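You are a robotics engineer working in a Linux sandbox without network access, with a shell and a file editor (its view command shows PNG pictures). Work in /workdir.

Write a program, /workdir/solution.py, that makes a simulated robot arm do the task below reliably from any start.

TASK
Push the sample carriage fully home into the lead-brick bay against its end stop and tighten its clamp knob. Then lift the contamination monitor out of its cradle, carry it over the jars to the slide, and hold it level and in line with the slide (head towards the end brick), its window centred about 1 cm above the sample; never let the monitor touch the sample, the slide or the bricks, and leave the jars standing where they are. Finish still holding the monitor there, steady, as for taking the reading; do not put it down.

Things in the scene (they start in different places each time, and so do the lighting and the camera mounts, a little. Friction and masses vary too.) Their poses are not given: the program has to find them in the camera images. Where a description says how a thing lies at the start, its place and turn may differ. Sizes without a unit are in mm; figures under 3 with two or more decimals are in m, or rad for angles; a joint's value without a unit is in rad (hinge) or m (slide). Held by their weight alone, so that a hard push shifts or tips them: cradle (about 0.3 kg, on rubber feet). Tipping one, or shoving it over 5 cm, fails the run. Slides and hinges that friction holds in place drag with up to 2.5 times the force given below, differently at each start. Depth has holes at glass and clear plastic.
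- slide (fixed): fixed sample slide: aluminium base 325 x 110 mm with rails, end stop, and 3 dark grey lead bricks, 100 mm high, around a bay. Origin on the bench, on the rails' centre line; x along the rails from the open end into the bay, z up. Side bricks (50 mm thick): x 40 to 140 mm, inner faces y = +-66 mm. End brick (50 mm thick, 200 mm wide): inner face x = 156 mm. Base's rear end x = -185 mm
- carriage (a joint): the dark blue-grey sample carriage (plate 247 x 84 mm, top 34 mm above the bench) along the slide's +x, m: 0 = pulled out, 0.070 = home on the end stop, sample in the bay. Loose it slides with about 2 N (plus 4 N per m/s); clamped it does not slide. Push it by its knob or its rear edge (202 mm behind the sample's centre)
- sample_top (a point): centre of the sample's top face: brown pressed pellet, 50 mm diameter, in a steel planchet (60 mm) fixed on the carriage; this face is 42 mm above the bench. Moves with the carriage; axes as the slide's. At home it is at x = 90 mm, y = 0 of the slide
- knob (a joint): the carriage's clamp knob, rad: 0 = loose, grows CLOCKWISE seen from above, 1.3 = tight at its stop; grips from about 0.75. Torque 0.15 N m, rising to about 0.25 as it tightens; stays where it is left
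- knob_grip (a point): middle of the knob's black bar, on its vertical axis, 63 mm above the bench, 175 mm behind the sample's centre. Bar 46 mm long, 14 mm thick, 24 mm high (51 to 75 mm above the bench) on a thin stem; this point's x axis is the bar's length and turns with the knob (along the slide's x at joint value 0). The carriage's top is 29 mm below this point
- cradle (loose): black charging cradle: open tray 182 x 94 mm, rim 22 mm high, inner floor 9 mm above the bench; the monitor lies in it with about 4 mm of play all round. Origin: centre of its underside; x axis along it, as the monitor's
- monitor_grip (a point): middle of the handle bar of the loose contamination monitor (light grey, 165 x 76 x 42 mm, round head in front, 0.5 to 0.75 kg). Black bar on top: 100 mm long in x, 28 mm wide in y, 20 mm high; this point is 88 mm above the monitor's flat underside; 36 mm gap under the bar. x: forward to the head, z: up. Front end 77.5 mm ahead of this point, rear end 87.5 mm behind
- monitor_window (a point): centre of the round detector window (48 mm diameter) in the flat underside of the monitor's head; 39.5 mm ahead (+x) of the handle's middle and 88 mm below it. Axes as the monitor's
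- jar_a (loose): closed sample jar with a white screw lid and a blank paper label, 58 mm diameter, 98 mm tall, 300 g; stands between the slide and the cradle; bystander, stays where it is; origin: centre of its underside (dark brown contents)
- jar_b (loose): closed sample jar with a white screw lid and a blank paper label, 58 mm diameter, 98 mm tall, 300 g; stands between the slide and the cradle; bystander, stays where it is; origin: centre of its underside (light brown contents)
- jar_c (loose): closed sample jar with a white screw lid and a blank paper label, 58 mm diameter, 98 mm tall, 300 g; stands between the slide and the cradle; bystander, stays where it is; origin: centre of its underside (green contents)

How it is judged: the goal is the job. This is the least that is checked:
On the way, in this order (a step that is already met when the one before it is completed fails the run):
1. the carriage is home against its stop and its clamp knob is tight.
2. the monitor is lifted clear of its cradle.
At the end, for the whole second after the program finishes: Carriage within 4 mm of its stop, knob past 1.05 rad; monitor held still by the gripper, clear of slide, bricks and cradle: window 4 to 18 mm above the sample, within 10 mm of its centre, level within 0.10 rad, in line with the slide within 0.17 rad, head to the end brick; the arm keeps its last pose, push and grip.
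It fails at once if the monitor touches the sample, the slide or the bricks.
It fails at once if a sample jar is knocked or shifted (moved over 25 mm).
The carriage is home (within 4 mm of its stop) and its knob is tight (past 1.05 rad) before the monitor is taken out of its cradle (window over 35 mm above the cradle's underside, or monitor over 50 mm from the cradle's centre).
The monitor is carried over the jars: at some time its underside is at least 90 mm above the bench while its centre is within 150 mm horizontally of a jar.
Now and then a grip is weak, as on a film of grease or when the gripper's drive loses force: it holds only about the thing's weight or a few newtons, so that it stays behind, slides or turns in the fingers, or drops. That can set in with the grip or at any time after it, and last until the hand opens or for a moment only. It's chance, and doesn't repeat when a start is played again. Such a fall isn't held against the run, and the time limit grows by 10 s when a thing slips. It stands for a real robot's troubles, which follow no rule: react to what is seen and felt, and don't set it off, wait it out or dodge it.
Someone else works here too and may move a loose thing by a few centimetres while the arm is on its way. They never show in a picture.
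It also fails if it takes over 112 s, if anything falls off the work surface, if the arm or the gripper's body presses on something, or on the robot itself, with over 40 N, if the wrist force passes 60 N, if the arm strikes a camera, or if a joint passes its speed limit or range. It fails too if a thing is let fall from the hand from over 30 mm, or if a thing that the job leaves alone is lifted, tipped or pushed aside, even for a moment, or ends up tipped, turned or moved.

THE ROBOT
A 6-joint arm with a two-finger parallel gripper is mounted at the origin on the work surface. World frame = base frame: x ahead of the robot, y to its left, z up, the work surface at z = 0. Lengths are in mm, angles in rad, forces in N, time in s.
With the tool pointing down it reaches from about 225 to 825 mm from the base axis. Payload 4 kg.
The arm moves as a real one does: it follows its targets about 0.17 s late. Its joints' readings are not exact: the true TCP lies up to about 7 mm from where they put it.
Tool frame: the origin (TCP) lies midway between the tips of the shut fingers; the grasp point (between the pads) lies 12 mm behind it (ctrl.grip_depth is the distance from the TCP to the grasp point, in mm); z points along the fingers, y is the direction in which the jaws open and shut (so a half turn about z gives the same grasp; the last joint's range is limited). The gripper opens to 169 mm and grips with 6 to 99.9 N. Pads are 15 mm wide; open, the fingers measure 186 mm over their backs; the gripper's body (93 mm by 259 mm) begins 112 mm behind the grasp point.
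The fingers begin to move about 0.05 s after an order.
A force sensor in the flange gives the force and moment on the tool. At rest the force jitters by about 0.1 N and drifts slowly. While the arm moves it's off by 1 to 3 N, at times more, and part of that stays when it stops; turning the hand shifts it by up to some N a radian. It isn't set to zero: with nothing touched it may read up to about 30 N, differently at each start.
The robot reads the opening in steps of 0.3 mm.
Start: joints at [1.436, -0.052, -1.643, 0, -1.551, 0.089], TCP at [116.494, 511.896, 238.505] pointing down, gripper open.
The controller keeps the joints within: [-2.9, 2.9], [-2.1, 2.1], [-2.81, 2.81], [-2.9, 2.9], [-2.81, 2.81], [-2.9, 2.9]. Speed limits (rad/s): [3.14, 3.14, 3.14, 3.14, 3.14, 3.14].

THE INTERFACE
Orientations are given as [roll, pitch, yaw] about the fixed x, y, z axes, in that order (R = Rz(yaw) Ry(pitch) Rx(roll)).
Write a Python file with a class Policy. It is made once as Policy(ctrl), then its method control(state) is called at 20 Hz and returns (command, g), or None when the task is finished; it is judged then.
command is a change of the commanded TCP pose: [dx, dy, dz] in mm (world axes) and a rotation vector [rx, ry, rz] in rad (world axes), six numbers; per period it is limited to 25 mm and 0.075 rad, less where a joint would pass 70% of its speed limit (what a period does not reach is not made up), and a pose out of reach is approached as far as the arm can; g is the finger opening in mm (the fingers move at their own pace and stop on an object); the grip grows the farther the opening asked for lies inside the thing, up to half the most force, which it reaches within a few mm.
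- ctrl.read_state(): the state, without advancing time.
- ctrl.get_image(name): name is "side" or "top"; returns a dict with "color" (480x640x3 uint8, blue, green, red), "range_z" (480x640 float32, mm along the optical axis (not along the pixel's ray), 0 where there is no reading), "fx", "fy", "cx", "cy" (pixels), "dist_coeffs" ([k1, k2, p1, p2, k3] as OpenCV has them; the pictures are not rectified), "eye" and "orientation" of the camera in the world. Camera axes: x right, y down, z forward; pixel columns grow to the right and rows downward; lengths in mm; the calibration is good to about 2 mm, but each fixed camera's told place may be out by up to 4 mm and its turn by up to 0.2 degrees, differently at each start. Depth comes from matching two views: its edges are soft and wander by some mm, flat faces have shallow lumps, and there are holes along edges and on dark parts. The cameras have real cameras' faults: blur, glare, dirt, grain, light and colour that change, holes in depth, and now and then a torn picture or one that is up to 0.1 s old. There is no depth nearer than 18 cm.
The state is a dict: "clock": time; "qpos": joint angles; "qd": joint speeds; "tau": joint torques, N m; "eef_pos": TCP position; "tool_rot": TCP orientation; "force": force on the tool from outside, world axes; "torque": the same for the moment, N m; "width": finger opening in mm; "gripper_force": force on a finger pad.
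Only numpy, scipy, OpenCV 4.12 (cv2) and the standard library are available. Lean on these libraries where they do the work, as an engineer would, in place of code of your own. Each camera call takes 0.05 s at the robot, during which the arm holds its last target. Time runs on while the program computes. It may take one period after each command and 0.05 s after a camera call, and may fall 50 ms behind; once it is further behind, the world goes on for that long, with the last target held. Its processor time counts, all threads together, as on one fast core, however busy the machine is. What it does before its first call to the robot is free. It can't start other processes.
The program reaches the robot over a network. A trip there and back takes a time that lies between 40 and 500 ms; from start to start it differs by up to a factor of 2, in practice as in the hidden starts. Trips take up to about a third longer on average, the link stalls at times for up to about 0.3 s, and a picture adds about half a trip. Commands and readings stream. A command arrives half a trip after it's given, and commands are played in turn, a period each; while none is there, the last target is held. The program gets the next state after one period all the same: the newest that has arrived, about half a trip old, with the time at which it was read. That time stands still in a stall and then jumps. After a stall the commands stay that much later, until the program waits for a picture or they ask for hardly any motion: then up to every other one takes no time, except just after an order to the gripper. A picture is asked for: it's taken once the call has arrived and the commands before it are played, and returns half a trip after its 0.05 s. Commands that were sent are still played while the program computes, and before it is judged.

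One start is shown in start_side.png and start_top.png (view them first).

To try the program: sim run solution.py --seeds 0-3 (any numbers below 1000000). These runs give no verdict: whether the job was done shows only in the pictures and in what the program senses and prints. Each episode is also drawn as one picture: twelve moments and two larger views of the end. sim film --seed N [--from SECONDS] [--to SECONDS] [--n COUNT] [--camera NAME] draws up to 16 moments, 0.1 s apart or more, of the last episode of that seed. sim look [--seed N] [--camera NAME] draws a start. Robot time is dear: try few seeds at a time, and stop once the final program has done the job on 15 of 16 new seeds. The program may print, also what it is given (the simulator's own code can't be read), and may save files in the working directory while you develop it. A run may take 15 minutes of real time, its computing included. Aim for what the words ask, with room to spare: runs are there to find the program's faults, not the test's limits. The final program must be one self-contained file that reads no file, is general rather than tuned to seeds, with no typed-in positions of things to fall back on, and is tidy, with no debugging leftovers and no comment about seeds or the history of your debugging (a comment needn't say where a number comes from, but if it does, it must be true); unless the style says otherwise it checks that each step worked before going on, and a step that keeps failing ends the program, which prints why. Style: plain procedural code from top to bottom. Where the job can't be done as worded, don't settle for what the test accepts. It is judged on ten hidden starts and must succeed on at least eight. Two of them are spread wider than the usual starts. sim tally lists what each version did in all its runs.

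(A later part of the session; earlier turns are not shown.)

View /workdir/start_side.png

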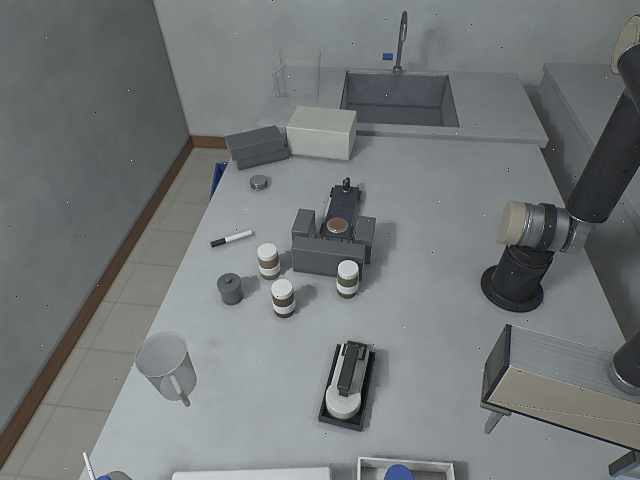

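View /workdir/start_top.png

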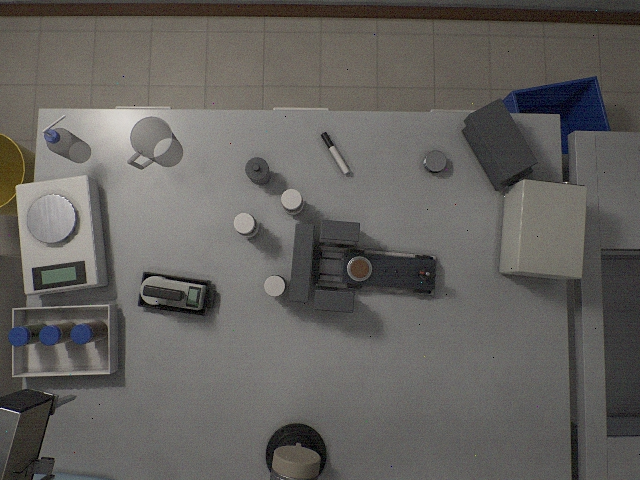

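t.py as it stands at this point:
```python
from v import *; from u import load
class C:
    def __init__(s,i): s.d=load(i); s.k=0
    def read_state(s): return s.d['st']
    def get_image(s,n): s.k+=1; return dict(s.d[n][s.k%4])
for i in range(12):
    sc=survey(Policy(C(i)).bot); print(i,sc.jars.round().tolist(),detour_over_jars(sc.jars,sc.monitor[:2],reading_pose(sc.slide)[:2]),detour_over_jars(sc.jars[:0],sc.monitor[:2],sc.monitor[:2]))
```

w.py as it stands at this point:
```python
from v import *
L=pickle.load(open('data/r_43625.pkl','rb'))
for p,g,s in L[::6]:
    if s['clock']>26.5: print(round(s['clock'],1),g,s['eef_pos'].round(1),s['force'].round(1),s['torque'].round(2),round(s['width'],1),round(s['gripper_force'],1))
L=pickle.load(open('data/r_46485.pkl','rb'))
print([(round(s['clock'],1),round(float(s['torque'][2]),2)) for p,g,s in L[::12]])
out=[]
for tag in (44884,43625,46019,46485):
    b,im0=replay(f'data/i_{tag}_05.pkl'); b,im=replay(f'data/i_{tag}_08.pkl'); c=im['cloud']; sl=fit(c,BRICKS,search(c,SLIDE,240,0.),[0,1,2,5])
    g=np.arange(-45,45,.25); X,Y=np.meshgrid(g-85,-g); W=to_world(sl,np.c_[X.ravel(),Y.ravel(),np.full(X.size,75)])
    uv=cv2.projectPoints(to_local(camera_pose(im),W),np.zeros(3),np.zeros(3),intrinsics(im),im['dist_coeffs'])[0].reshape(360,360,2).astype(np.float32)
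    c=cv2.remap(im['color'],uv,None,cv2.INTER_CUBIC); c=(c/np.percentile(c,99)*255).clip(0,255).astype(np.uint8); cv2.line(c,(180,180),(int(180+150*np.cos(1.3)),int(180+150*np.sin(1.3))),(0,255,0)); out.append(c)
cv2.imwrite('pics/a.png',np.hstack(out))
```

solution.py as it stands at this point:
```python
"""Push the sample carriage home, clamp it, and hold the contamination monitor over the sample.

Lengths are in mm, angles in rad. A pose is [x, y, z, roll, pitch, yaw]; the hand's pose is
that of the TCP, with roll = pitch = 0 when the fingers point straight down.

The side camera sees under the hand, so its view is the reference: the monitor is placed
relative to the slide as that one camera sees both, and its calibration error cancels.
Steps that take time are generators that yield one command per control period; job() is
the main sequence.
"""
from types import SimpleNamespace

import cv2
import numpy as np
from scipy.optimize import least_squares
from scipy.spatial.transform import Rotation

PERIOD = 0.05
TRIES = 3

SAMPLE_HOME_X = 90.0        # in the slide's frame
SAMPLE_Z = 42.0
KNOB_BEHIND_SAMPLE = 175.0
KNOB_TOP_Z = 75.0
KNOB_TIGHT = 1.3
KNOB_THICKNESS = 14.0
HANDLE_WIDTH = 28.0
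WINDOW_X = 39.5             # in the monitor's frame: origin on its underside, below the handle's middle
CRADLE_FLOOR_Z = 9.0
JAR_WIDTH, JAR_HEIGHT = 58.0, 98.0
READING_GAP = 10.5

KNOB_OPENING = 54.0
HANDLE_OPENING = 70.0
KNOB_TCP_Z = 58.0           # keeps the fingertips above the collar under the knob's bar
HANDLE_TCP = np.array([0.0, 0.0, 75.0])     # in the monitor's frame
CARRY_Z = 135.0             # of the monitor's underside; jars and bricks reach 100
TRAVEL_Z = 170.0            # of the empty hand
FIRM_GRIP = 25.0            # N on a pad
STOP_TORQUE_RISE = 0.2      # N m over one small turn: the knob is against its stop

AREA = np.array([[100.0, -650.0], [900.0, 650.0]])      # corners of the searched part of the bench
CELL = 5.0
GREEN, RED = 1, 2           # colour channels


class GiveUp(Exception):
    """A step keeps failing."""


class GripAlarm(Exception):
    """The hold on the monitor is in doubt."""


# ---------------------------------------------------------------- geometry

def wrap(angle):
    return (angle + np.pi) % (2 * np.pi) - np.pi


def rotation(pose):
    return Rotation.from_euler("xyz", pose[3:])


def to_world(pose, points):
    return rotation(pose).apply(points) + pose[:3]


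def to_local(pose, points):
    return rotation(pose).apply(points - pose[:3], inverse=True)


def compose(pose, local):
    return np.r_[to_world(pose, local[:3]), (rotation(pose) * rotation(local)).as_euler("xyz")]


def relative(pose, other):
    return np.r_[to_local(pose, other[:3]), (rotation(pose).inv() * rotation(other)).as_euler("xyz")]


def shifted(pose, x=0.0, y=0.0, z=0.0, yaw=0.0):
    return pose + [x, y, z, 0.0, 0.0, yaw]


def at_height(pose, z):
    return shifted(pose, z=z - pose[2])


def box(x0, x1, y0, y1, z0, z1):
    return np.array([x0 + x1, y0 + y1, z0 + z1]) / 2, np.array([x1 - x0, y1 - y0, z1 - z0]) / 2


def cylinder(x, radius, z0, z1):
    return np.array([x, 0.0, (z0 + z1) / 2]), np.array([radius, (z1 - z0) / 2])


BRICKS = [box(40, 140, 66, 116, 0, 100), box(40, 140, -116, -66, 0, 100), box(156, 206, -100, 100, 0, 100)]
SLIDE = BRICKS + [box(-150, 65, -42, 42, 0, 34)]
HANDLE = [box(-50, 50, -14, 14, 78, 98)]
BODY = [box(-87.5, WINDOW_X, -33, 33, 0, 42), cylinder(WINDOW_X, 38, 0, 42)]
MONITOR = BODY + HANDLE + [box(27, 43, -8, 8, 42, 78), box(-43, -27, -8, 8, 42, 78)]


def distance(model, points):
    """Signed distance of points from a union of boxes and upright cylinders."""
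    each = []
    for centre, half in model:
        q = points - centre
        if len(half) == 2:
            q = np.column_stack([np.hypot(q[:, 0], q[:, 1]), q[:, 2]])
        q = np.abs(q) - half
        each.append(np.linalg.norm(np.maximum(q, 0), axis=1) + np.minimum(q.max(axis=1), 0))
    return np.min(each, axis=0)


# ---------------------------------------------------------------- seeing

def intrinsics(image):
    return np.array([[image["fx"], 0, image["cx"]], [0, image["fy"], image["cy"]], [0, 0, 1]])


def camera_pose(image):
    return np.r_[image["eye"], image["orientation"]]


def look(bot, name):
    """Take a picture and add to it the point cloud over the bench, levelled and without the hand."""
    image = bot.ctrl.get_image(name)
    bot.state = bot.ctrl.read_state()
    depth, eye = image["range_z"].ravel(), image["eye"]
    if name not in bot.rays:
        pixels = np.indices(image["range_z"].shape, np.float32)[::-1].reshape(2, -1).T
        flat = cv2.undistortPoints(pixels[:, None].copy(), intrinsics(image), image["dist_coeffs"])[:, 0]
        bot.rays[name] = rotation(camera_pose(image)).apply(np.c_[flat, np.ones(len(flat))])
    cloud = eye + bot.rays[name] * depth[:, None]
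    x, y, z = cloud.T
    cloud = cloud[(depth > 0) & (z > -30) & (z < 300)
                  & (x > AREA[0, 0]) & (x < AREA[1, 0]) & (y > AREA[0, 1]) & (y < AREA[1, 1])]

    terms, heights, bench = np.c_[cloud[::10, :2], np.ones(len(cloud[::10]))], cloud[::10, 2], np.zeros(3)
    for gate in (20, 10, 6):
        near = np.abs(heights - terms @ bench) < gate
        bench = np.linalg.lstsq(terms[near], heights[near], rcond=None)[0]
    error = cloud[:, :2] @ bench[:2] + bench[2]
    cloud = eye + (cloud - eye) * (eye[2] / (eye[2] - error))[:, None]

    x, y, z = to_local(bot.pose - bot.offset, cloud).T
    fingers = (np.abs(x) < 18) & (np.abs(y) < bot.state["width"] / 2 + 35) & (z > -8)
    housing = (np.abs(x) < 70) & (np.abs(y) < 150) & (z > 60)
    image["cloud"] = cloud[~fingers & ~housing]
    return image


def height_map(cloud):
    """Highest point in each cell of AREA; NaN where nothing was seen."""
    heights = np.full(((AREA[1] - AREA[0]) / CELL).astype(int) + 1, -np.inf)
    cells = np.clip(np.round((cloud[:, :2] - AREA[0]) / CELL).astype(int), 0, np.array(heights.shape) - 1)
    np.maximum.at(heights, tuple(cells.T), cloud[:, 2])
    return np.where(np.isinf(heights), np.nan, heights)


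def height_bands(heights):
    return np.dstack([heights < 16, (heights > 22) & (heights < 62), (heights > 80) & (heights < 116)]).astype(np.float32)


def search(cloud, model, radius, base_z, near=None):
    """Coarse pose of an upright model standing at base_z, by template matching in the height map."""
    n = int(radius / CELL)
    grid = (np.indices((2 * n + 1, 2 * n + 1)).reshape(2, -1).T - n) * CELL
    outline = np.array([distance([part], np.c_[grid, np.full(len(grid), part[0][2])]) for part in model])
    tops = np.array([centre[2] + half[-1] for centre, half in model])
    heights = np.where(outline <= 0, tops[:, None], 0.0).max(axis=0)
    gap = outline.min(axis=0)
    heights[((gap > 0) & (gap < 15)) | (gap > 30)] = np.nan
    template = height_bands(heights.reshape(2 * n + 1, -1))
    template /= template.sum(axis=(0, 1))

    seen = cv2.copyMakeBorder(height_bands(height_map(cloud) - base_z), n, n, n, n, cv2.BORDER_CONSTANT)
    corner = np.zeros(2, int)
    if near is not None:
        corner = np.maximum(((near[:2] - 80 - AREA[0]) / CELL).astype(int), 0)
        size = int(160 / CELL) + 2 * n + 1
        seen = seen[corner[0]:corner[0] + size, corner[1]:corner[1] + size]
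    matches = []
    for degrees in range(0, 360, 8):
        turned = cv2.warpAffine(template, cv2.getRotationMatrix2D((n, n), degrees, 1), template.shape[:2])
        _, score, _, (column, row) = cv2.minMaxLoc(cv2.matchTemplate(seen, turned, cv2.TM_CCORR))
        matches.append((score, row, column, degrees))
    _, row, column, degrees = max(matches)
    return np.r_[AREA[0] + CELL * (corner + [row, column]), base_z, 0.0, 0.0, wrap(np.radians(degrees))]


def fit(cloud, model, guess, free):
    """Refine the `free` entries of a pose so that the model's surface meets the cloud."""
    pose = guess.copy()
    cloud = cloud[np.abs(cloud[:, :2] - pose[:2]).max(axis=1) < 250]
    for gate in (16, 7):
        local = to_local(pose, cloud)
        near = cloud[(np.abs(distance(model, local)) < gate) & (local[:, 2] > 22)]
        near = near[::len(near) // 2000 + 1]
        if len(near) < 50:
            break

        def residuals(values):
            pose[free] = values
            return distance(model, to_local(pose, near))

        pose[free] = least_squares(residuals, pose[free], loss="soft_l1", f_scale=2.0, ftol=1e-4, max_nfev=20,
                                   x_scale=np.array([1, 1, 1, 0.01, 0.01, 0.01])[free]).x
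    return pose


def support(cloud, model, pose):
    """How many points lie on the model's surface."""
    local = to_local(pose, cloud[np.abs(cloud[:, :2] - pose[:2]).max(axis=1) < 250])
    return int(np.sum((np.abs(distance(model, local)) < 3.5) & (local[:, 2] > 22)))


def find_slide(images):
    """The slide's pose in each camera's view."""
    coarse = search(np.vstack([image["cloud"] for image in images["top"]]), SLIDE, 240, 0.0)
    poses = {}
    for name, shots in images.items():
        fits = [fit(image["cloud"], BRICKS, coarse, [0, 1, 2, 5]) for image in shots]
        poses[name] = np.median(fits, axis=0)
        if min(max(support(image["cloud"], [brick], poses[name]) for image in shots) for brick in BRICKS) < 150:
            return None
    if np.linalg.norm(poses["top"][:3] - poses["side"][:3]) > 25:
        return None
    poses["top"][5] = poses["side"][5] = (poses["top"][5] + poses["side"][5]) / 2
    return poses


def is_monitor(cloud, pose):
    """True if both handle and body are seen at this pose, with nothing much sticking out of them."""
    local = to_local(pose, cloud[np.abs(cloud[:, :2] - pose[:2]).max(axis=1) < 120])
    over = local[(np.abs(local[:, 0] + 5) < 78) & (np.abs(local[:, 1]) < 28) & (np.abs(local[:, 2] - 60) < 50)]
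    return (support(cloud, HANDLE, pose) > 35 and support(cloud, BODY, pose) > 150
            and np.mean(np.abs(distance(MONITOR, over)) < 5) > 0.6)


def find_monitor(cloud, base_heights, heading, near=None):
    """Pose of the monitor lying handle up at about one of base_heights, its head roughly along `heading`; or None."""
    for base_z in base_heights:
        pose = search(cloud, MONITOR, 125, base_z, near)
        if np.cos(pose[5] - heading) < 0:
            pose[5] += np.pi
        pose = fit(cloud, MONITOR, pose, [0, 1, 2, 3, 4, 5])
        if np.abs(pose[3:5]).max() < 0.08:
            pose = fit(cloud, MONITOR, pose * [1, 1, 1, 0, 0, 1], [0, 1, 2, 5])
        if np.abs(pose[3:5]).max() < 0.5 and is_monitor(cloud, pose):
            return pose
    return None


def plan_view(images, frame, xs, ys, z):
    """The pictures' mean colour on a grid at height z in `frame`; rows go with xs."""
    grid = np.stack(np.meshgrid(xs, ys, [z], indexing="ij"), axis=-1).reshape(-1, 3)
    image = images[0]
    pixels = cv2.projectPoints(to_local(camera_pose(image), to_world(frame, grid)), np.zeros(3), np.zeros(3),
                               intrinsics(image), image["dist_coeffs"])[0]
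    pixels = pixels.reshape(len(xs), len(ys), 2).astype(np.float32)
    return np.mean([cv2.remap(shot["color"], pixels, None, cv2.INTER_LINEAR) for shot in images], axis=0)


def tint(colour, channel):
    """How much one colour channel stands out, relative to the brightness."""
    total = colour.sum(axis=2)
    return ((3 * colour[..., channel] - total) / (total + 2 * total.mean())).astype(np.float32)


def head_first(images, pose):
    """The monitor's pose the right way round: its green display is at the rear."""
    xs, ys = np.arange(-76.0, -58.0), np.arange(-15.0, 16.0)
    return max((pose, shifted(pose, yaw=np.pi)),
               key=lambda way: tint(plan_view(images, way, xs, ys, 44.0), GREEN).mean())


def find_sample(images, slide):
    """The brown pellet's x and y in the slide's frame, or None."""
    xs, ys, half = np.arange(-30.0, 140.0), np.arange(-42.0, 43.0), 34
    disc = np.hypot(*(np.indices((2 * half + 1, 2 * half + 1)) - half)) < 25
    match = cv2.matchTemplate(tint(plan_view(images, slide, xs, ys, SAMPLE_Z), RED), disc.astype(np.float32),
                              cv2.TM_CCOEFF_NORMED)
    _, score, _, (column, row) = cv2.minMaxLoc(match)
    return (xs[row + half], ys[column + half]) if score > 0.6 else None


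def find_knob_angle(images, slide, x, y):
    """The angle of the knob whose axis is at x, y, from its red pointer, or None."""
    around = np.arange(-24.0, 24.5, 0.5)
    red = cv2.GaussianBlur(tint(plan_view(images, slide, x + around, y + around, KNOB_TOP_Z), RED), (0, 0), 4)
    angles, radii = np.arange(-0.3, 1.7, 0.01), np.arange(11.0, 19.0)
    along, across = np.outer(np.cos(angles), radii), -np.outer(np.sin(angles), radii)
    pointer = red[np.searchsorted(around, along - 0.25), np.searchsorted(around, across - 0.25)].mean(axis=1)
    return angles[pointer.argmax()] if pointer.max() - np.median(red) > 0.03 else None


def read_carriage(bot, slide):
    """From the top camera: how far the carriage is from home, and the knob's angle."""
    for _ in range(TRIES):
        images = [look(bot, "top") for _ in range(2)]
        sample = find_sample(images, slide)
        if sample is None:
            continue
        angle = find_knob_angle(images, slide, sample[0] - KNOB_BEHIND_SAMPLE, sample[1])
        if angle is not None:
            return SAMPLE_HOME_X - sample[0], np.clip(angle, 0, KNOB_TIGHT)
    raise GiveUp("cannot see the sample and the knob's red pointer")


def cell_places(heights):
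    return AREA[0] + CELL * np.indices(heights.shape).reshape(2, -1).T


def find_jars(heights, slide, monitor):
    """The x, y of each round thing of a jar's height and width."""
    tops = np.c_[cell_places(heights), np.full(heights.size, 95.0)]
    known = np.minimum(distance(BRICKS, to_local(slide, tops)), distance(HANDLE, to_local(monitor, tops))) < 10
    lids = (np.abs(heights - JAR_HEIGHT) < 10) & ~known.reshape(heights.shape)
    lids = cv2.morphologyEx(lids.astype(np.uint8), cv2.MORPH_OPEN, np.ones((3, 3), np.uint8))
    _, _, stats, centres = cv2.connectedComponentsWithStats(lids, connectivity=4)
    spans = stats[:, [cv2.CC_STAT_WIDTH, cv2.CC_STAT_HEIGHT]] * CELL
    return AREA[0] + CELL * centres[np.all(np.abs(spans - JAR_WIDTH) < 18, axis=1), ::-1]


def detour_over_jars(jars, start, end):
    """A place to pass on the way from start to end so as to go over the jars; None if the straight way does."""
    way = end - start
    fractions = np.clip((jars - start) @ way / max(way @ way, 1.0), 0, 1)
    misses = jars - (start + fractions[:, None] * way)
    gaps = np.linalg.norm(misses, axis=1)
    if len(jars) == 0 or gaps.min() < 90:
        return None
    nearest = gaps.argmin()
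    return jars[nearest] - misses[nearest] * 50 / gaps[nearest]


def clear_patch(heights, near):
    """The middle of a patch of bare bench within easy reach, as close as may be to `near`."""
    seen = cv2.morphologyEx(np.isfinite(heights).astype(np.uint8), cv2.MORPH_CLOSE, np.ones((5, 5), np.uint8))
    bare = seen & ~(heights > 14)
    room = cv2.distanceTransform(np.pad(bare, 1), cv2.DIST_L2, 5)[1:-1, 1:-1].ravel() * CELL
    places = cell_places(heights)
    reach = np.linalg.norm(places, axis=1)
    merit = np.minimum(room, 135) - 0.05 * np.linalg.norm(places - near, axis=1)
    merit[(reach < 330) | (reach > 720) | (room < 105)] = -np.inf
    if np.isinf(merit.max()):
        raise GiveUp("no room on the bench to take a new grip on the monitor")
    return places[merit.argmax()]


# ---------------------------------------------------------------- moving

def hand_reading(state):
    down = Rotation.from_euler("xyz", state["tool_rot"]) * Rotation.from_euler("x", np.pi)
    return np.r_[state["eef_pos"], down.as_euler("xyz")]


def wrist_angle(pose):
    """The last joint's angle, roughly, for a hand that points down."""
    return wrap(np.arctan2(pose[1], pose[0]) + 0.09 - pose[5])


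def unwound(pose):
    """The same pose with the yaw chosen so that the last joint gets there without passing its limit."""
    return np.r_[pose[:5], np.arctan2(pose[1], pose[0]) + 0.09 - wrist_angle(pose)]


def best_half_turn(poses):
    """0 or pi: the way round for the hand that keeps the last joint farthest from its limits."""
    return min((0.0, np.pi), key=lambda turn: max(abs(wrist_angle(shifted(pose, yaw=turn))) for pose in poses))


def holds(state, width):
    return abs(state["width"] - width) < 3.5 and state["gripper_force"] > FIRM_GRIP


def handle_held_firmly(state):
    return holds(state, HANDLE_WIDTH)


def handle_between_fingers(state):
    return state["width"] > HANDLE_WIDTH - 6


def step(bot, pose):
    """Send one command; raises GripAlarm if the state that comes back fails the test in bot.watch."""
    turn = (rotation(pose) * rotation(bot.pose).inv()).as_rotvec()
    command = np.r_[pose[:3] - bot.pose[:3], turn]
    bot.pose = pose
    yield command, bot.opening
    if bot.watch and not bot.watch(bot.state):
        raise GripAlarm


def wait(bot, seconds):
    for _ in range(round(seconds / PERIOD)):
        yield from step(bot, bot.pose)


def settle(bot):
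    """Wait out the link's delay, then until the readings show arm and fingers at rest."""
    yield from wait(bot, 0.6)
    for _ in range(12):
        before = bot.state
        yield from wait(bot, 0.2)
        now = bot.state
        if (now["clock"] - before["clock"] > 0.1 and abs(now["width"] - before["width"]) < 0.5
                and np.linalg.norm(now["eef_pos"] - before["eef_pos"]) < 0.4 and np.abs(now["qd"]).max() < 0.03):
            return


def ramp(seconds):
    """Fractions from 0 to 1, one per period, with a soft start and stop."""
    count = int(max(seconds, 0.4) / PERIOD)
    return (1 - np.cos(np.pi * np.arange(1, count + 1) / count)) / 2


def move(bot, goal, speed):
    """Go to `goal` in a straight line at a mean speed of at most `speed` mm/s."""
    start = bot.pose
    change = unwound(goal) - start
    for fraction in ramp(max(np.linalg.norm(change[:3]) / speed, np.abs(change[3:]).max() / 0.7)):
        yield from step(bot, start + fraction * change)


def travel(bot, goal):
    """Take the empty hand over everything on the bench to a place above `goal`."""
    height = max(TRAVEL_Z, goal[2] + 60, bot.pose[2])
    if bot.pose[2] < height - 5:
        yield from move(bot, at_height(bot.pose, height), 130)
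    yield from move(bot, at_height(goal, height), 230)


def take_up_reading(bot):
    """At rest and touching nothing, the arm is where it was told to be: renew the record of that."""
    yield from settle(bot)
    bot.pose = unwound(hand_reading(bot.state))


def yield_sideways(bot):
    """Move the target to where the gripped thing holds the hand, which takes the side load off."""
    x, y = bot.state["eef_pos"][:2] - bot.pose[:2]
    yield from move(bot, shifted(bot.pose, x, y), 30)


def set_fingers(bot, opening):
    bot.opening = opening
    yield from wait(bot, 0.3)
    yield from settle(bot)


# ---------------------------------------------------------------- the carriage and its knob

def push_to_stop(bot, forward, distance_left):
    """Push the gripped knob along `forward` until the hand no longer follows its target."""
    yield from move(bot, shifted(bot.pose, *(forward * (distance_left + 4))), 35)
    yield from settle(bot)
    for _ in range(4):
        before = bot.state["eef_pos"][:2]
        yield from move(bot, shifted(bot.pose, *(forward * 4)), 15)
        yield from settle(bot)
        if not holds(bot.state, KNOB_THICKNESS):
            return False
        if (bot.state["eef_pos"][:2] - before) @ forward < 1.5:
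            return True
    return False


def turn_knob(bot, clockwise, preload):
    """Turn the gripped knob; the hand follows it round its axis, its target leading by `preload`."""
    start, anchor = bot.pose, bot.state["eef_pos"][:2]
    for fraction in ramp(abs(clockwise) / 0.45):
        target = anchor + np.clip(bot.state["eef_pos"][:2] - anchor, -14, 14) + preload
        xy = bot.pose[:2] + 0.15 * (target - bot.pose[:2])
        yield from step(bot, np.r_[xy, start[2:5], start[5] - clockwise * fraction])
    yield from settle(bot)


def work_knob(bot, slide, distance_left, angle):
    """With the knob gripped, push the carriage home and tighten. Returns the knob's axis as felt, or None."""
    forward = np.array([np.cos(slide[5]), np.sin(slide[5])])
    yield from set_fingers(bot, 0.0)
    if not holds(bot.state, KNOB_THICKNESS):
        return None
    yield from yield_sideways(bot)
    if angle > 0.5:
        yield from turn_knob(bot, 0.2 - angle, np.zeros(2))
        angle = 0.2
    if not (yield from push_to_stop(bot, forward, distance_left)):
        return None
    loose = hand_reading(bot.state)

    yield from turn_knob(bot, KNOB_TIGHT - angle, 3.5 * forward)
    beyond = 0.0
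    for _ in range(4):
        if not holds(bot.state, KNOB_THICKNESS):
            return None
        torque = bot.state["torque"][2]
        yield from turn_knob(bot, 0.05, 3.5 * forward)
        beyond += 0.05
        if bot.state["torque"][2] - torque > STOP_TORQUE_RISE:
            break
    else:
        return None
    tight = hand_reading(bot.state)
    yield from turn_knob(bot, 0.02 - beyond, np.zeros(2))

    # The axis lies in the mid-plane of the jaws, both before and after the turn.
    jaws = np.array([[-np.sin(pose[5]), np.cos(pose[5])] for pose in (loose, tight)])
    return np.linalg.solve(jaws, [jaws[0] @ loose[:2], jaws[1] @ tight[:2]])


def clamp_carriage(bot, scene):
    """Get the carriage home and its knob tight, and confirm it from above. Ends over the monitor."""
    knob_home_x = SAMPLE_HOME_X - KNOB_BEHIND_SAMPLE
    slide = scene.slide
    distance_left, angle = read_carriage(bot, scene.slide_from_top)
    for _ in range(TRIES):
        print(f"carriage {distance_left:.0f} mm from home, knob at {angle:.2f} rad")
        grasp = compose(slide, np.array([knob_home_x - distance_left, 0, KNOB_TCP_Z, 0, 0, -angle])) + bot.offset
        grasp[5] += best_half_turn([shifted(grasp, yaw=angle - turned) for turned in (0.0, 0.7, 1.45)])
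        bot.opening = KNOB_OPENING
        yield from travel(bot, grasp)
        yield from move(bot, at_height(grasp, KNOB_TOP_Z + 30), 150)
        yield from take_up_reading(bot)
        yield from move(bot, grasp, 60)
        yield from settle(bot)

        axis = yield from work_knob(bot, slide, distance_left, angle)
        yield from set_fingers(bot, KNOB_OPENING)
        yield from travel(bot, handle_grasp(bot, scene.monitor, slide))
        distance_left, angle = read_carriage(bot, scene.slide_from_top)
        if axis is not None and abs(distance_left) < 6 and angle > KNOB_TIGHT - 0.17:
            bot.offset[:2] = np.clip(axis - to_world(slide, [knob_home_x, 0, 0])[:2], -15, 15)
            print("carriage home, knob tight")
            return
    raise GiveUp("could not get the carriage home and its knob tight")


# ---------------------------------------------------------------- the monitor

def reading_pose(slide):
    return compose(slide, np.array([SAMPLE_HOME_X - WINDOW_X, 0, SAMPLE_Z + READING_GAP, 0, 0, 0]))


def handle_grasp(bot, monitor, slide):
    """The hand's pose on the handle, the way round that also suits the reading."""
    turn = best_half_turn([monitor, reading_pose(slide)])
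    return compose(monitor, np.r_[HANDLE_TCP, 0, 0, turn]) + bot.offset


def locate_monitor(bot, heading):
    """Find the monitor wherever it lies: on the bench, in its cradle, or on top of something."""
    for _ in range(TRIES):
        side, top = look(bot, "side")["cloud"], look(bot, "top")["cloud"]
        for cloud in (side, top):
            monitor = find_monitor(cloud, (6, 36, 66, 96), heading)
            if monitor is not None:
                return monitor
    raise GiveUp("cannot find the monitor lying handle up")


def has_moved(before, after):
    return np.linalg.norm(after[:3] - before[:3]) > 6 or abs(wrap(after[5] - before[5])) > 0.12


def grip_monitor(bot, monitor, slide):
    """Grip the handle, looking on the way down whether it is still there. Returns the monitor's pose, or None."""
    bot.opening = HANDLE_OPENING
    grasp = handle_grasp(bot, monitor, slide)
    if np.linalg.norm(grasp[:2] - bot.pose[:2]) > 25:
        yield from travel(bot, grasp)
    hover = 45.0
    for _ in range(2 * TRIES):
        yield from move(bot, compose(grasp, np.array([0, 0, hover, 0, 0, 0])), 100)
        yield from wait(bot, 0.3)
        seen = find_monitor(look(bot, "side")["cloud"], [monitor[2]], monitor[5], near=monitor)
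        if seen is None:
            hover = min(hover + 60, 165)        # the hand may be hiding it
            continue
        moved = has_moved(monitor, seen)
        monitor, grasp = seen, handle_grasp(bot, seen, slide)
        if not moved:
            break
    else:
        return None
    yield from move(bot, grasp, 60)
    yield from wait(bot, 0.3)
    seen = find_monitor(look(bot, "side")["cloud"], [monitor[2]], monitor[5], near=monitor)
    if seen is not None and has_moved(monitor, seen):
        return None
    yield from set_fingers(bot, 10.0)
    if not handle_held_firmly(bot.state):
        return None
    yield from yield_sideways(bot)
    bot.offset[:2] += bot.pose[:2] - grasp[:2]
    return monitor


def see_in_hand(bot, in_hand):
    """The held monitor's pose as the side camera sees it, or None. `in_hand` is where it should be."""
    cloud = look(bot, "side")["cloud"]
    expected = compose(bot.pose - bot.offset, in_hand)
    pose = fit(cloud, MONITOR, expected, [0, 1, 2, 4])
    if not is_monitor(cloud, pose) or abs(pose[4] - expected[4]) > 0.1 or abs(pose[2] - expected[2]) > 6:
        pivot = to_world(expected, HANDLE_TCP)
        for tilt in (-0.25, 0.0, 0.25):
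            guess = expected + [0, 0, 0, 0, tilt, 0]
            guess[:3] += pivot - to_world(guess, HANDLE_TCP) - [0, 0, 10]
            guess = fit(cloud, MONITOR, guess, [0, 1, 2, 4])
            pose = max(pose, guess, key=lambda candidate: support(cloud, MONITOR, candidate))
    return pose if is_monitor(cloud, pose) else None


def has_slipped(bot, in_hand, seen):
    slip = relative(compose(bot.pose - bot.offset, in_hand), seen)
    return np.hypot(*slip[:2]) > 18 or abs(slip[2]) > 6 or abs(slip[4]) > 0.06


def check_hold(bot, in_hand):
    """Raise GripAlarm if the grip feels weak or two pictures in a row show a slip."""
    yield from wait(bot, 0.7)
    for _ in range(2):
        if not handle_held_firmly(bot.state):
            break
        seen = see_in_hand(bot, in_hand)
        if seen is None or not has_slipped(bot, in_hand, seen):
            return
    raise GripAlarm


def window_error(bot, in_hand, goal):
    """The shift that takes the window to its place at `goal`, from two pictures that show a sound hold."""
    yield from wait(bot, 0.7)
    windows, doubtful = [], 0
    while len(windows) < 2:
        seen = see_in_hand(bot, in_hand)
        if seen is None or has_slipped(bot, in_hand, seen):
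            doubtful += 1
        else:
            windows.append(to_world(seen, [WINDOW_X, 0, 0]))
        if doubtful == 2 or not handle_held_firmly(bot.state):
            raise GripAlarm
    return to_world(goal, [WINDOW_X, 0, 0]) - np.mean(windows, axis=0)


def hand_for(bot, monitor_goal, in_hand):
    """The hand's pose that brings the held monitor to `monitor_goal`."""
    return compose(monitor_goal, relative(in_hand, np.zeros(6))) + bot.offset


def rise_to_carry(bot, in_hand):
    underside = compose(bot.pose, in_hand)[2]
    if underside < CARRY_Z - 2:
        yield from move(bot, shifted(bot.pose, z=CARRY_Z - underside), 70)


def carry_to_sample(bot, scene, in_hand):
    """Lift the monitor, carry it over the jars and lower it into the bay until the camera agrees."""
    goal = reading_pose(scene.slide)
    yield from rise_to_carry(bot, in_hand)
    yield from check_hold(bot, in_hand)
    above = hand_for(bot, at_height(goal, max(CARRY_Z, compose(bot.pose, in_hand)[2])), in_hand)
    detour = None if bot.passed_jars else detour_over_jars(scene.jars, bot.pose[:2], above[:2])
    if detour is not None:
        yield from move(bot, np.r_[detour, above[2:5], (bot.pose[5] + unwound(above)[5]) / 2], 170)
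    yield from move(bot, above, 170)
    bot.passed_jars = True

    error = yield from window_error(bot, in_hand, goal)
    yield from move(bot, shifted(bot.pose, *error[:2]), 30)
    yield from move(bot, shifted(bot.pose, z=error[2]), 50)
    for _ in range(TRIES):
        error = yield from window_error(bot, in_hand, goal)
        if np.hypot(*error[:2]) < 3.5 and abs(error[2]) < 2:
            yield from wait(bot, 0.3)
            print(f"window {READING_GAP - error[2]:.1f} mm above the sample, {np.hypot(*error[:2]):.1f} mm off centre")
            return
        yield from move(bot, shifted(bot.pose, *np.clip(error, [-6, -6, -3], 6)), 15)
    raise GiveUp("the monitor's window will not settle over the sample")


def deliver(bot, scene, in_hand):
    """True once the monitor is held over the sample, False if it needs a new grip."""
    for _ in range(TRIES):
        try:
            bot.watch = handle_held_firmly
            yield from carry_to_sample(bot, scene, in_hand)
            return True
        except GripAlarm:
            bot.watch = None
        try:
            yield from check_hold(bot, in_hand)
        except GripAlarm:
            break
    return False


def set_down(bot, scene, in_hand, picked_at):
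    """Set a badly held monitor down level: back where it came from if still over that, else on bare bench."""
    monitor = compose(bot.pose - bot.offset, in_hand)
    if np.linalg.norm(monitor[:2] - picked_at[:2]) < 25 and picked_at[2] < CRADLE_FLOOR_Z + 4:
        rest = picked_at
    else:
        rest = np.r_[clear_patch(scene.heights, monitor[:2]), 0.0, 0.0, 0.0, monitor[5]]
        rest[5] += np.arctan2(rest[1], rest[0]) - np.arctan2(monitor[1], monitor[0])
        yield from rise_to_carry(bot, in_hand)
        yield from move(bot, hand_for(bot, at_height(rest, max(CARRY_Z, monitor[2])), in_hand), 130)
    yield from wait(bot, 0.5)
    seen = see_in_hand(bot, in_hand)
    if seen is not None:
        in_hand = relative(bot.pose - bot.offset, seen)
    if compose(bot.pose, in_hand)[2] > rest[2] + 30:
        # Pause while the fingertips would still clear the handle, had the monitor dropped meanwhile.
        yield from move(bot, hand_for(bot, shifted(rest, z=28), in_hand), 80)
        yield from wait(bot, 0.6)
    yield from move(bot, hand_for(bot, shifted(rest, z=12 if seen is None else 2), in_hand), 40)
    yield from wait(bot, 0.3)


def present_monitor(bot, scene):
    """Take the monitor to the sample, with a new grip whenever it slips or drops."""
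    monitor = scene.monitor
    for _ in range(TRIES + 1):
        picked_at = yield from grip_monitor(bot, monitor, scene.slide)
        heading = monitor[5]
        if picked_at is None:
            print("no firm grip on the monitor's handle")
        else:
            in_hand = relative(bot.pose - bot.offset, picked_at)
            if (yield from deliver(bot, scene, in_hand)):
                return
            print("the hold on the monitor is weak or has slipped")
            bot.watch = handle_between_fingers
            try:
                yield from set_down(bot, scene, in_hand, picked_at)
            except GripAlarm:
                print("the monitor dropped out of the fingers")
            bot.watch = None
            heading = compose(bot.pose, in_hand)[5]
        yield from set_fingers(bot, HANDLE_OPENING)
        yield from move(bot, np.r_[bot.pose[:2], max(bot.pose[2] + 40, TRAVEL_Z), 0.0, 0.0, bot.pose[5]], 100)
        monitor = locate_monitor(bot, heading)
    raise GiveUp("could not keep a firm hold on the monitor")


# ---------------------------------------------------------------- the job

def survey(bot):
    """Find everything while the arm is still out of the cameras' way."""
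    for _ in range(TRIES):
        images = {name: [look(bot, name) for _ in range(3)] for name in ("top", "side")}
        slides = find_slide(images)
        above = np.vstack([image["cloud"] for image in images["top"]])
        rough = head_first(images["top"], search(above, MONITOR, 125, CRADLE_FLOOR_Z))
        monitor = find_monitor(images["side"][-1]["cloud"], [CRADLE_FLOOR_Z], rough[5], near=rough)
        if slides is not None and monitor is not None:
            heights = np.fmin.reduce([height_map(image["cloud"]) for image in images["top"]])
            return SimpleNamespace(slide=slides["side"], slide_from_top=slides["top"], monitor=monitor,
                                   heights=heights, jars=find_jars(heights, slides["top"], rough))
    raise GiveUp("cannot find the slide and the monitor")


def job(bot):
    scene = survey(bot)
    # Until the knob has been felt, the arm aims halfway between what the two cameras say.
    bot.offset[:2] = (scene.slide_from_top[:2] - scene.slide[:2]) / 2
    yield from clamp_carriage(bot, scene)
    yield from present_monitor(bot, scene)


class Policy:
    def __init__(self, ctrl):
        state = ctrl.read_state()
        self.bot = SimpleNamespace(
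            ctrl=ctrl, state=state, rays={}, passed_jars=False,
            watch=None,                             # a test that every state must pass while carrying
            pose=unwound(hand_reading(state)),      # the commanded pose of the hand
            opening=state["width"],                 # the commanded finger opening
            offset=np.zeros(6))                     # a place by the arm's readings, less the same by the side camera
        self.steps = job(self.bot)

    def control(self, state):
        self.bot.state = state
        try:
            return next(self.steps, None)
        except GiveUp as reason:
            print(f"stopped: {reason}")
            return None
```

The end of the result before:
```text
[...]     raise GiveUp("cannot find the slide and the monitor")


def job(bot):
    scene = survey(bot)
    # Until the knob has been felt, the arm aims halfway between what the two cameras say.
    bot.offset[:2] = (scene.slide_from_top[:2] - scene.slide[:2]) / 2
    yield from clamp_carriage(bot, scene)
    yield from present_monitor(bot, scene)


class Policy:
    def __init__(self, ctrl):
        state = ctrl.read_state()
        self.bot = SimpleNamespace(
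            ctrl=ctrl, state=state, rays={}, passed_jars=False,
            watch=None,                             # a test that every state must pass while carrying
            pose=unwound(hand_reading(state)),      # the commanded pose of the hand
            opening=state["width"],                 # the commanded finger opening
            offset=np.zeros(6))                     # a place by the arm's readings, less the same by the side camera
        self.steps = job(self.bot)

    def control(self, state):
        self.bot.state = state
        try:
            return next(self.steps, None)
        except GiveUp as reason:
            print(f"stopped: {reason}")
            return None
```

```bash
cd /workdir; python3 - <<'E'
s=open('solution.py').read()
def rep(a,b):
    global s
    assert s.count(a)==1,a; s=s.replace(a,b)
rep('''"""The x, y of each round thing of a jar's height and width."""''','''"""The x, y of each thing of a jar's height and width that stands between the monitor and the slide."""''')
rep('''    return AREA[0] + CELL * centres[np.all(np.abs(spans - JAR_WIDTH) < 18, axis=1), ::-1]
''','''    jars = AREA[0] + CELL * centres[np.all(np.abs(spans - JAR_WIDTH) < 18, axis=1), ::-1]
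    way = slide[:2] - monitor[:2]
    return jars[((jars - monitor[:2]) @ way > 0) & ((jars - slide[:2]) @ way < 0)]
''')
rep('"""With the knob gripped, push the carriage home and tighten. Returns the knob\'s axis as felt, or None."""','"""Grip the knob, push the carriage home and tighten. Returns the knob\'s axis as felt, or None."""')
rep('''    if angle > 0.5:
''','''    if angle > 0.5:     # the clamp may be gripping: loosen it first
''')
rep('''def unwound(''','''def unwound(''')
s=s.replace('np.arctan2(pose[1], pose[0]) + 0.09 -','np.arctan2(pose[1], pose[0]) + WRIST_AT_RADIAL_YAW -')
rep('STOP_TORQUE_RISE = 0.2 ',"WRIST_AT_RADIAL_YAW = 0.09  # about the last joint's angle when the hand's yaw points away from the base\nSTOP_TORQUE_RISE = 0.2 ")
open('solution.py','w').write(s)
E
python3 t.py
cat > w.py <<'E'
import pickle,glob,numpy as np
from scipy.optimize import least_squares
S=[s for f in glob.glob('data/r_*') for _,_,s in pickle.load(open(f,'rb'))[::10]]
q=np.array([s['qpos'] for s in S]); P=np.array([s['eef_pos'] for s in S])
r=P[:,0]*np.cos(q[:,0])+P[:,1]*np.sin(q[:,0])
for sg in (1,-1):
    a=q[:,1]; b=q[:,1]+sg*q[:,2]
    A=np.c_[np.sin(a),np.cos(a),np.sin(b),np.cos(b),np.ones(len(a))]
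    c=np.linalg.lstsq(A,r,rcond=None)[0]; d=np.linalg.lstsq(A,P[:,2],rcond=None)[0]
    print(sg,c.round(),d.round(),(A@c-r).std())
    L=np.hypot(*c[:2])+np.hypot(*c[2:4]); print([(z,round(np.sqrt(L*L-(z-d[4])**2)+c[4])) for z in (60,130,170,210,240)])
print(np.hypot(P[:,0],P[:,1]).max())
E
python3 w.py
```

```text
0 [[294.0, -31.0], [579.0, -3.0], [671.0, -25.0]] [529.742   3.633] None
1 [[405.0, 10.0], [547.0, 35.0], [675.0, 35.0]] None None
2 [[479.0, 117.0], [600.0, 53.0], [669.0, -33.0]] None None
3 [[387.0, -59.0], [444.0, 37.0], [691.0, -9.0]] None None
4 [[475.0, -3.0], [565.0, -39.0], [631.0, 44.0]] None None
5 [[395.0, -105.0], [555.0, -60.0], [626.0, 20.0]] None None
6 [[418.0, -15.0], [512.0, 0.0], [604.0, 26.0]] None None
7 [[514.0, 45.0], [681.0, 76.0]] None None
8 [[441.0, 77.0], [481.0, -44.0]] None None
9 [[447.0, -0.0], [553.0, -18.0], [645.0, -8.0]] None None
10 [[312.0, -100.0], [639.0, 120.0]] None None
11 [[432.0, 16.0], [438.0, -70.0], [685.0, 20.0]] [487.521 -78.739] None
1 [213. 145.  22. 111. 427.] [-1043.   773.    72.   553.  -452.] 3.4418958744922326
/workdir/w.py:11: RuntimeWarning: invalid value encountered in sqrt
  L=np.hypot(*c[:2])+np.hypot(*c[2:4]); print([(z,round(np.sqrt(L*L-(z-d[4])**2)+c[4])) for z in (60,130,170,210,240)])
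Traceback (most recent call last):
  File "/workdir/w.py", line 11, in <module>
    L=np.hypot(*c[:2])+np.hypot(*c[2:4]); print([(z,round(np.sqrt(L*L-(z-d[4])**2)+c[4])) for z in (60,130,170,210,240)])
                                                    ~~~~~^^^^^^^^^^^^^^^^^^^^^^^^^^^^^^^
ValueError: cannot convert float NaN to integer
```

```bash
cd /workdir; sed -i 's/in (1,-1)/in (-1,)/' w.py; python3 w.py; cat solution.py dev_tail.py > dev.py; rm data/[ri]_*; sim run dev.py --seeds 100-107 > log.txt; grep -v -e turn_knob -e set_fingers -e rise_to -e drawn -e printed -e find_knob -e see_in_hand -e find_mon -e grip_monitor -e 'mm from' -e 'carriage home' log.txt
```

```text
-1 [407.  -4. 549.  -1.  -1.] [   0.  407.  -10.  546. -147.] 1.537346646054023
[(60, 933), (130, 914), (170, 901), (210, 886), (240, 874)]
723.1937820285561
seed 100: ran (41.4 s, 1.72 s of it while the program computed)
  peaks (forces smoothed over 0.04 s; joint_speed as a share of its limit): {'wrist_N': 14.74, 'joint_speed': 0.35}
    4.0 read_carriage [53.    0.12]
    15.1 push_to_stop True lag [-1.7 -7.5 -0.1] F [ -4.3 -10.4  11.5] Tz 0.02 w 13.9 50
    24.9 read_carriage [1.   1.25]
    24.9 clamp_carriage (array([3.8  , 1.839]), 3)
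    32.0 detour_over_jars None
    39.9 window 10.8 mm above the sample, 0.8 mm off centre
    39.9 end lag [-0.1  0.  -0.1] F [-2.1  7.6 -4.9] Tz -0.03 w 27.7 50 max q6 2.3115460711820006
    39.9 saved 45522 17
seed 101: ran (45.99 s, 1.68 s of it while the program computed)
  peaks (forces smoothed over 0.04 s; joint_speed as a share of its limit): {'wrist_N': 14.11, 'joint_speed': 0.36}
    3.8 read_carriage [66.    0.26]
    17.0 push_to_stop True lag [ 0.4 -5.6 -0.2] F [ 7.9 -7.8 -2. ] Tz 0.15 w 13.9 49
    29.2 read_carriage [-3.   1.3]
    29.2 clamp_carriage (array([3.455, 2.061]), 3)
    36.2 detour_over_jars None
    44.5 window 10.5 mm above the sample, 1.8 mm off centre
    44.5 end lag [-0.1 -0.  -0.2] F [-1.  -0.6 -5.6] Tz 0.15 w 27.7 50 max q6 1.9095341363753484
    44.5 saved 44426 17
seed 102: ran (42.48 s, 1.71 s of it while the program computed)
  peaks (forces smoothed over 0.04 s; joint_speed as a share of its limit): {'wrist_N': 13.97, 'joint_speed': 0.29}
    3.7 read_carriage [55.    0.18]
    15.0 push_to_stop True lag [-0.6 -8.5 -0.2] F [ -1.5 -11.    8.1] Tz -0.07 w 13.9 49
    25.2 read_carriage [1.   1.27]
    25.2 clamp_carriage (array([2.278, 6.964]), 3)
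    32.2 detour_over_jars None
    41.0 window 10.1 mm above the sample, 0.8 mm off centre
    41.0 end lag [-0.1  0.1 -0.2] F [ 0.9  0.  -5.9] Tz 0.07 w 27.7 50 max q6 2.202162606483036
    41.0 saved 43735 17
seed 103: ran (44.29 s, 1.77 s of it while the program computed)
  peaks (forces smoothed over 0.04 s; joint_speed as a share of its limit): {'wrist_N': 25.37, 'joint_speed': 0.53}
    3.8 read_carriage [40.  0.]
    15.9 push_to_stop True lag [ 1.6 -6.6 -0.1] F [ 10.7 -10.9  -7.3] Tz -0.04 w 13.9 49
    27.4 read_carriage [-1.    1.25]
    27.4 clamp_carriage (array([ 6.474, -4.369]), 3)
    34.4 detour_over_jars None
    42.8 window 11.6 mm above the sample, 3.1 mm off centre
    42.8 end lag [-0.1  0.  -0.1] F [-5.8  0.3 -7. ] Tz -0.05 w 27.5 50 max q6 2.2913965301732118
    42.8 saved 44944 17
seed 104: ran (47.28 s, 1.71 s of it while the program computed)
  peaks (forces smoothed over 0.04 s; joint_speed as a share of its limit): {'wrist_N': 25.39, 'joint_speed': 0.55}
    5.4 read_carriage [45.    0.12]
    17.4 push_to_stop True lag [ -2.1 -10.9  -0.3] F [ -3.  -15.4  10.8] Tz 0.2 w 13.9 50
    28.5 read_carriage [0.   1.25]
    28.5 clamp_carriage (array([8.525, 1.31 ]), 3)
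    36.2 detour_over_jars None
    45.6 window 9.7 mm above the sample, 1.7 mm off centre
    45.6 end lag [-0.2  0.1 -0.2] F [-0.2  0.4 -4.9] Tz 0.01 w 27.5 50 max q6 1.989219264306305
    45.6 saved 46235 17
seed 105: ran (48.68 s, 1.77 s of it while the program computed)
  peaks (forces smoothed over 0.04 s; joint_speed as a share of its limit): {'wrist_N': 14.26, 'joint_speed': 0.45}
    5.3 read_carriage [62.  0.]
    18.2 push_to_stop True lag [  0.4 -11.1  -0.2] F [  3.4 -13.5   3.4] Tz -0.02 w 14.2 48
    29.6 read_carriage [0.   1.25]
    29.6 clamp_carriage (array([6.263, 3.174]), 3)
    37.2 detour_over_jars [ 576.261 -116.643]
    47.0 window 11.4 mm above the sample, 0.9 mm off centre
    47.0 end lag [-0.1 -0.1 -0.2] F [-0.5 -0.3 -5.1] Tz -0.03 w 27.5 50 max q6 1.8573161673634604
    47.0 saved 43329 17
seed 106: ran (45.24 s, 1.66 s of it while the program computed)
  peaks (forces smoothed over 0.04 s; joint_speed as a share of its limit): {'wrist_N': 14.15, 'joint_speed': 0.38}
    4.4 read_carriage [64.    0.03]
    17.3 push_to_stop True lag [ 0.  -6.6 -0.1] F [  6.  -11.2  -3.3] Tz -0.12 w 13.9 50
    28.5 read_carriage [-1.   1.3]
    28.5 clamp_carriage (array([ 1.46 , -1.183]), 3)
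    35.7 detour_over_jars None
    43.7 window 10.2 mm above the sample, 1.7 mm off centre
    43.7 end lag [-0.1 -0.  -0.1] F [-1.1 -0.6 -5.2] Tz -0.04 w 27.7 50 max q6 2.0592274729134155
    43.7 saved 43605 17
seed 107: ran (43.09 s, 1.77 s of it while the program computed)
  peaks (forces smoothed over 0.04 s; joint_speed as a share of its limit): {'wrist_N': 12.4, 'joint_speed': 0.31}
    4.0 read_carriage [67.    0.12]
    15.3 push_to_stop True lag [ 0.9 -7.3 -0.1] F [ 5.6 -8.5  7.3] Tz 0.06 w 13.9 49
    25.7 read_carriage [0.   1.22]
    25.7 clamp_carriage (array([ 3.64 , -0.331]), 3)
    32.8 detour_over_jars None
    41.6 window 11.3 mm above the sample, 0.5 mm off centre
    41.6 end lag [-0.  -0.  -0.1] F [-4.3  4.6 -4.5] Tz -0.05 w 27.7 50 max q6 2.1408211785553526
    41.6 saved 43230 17
8 run
```

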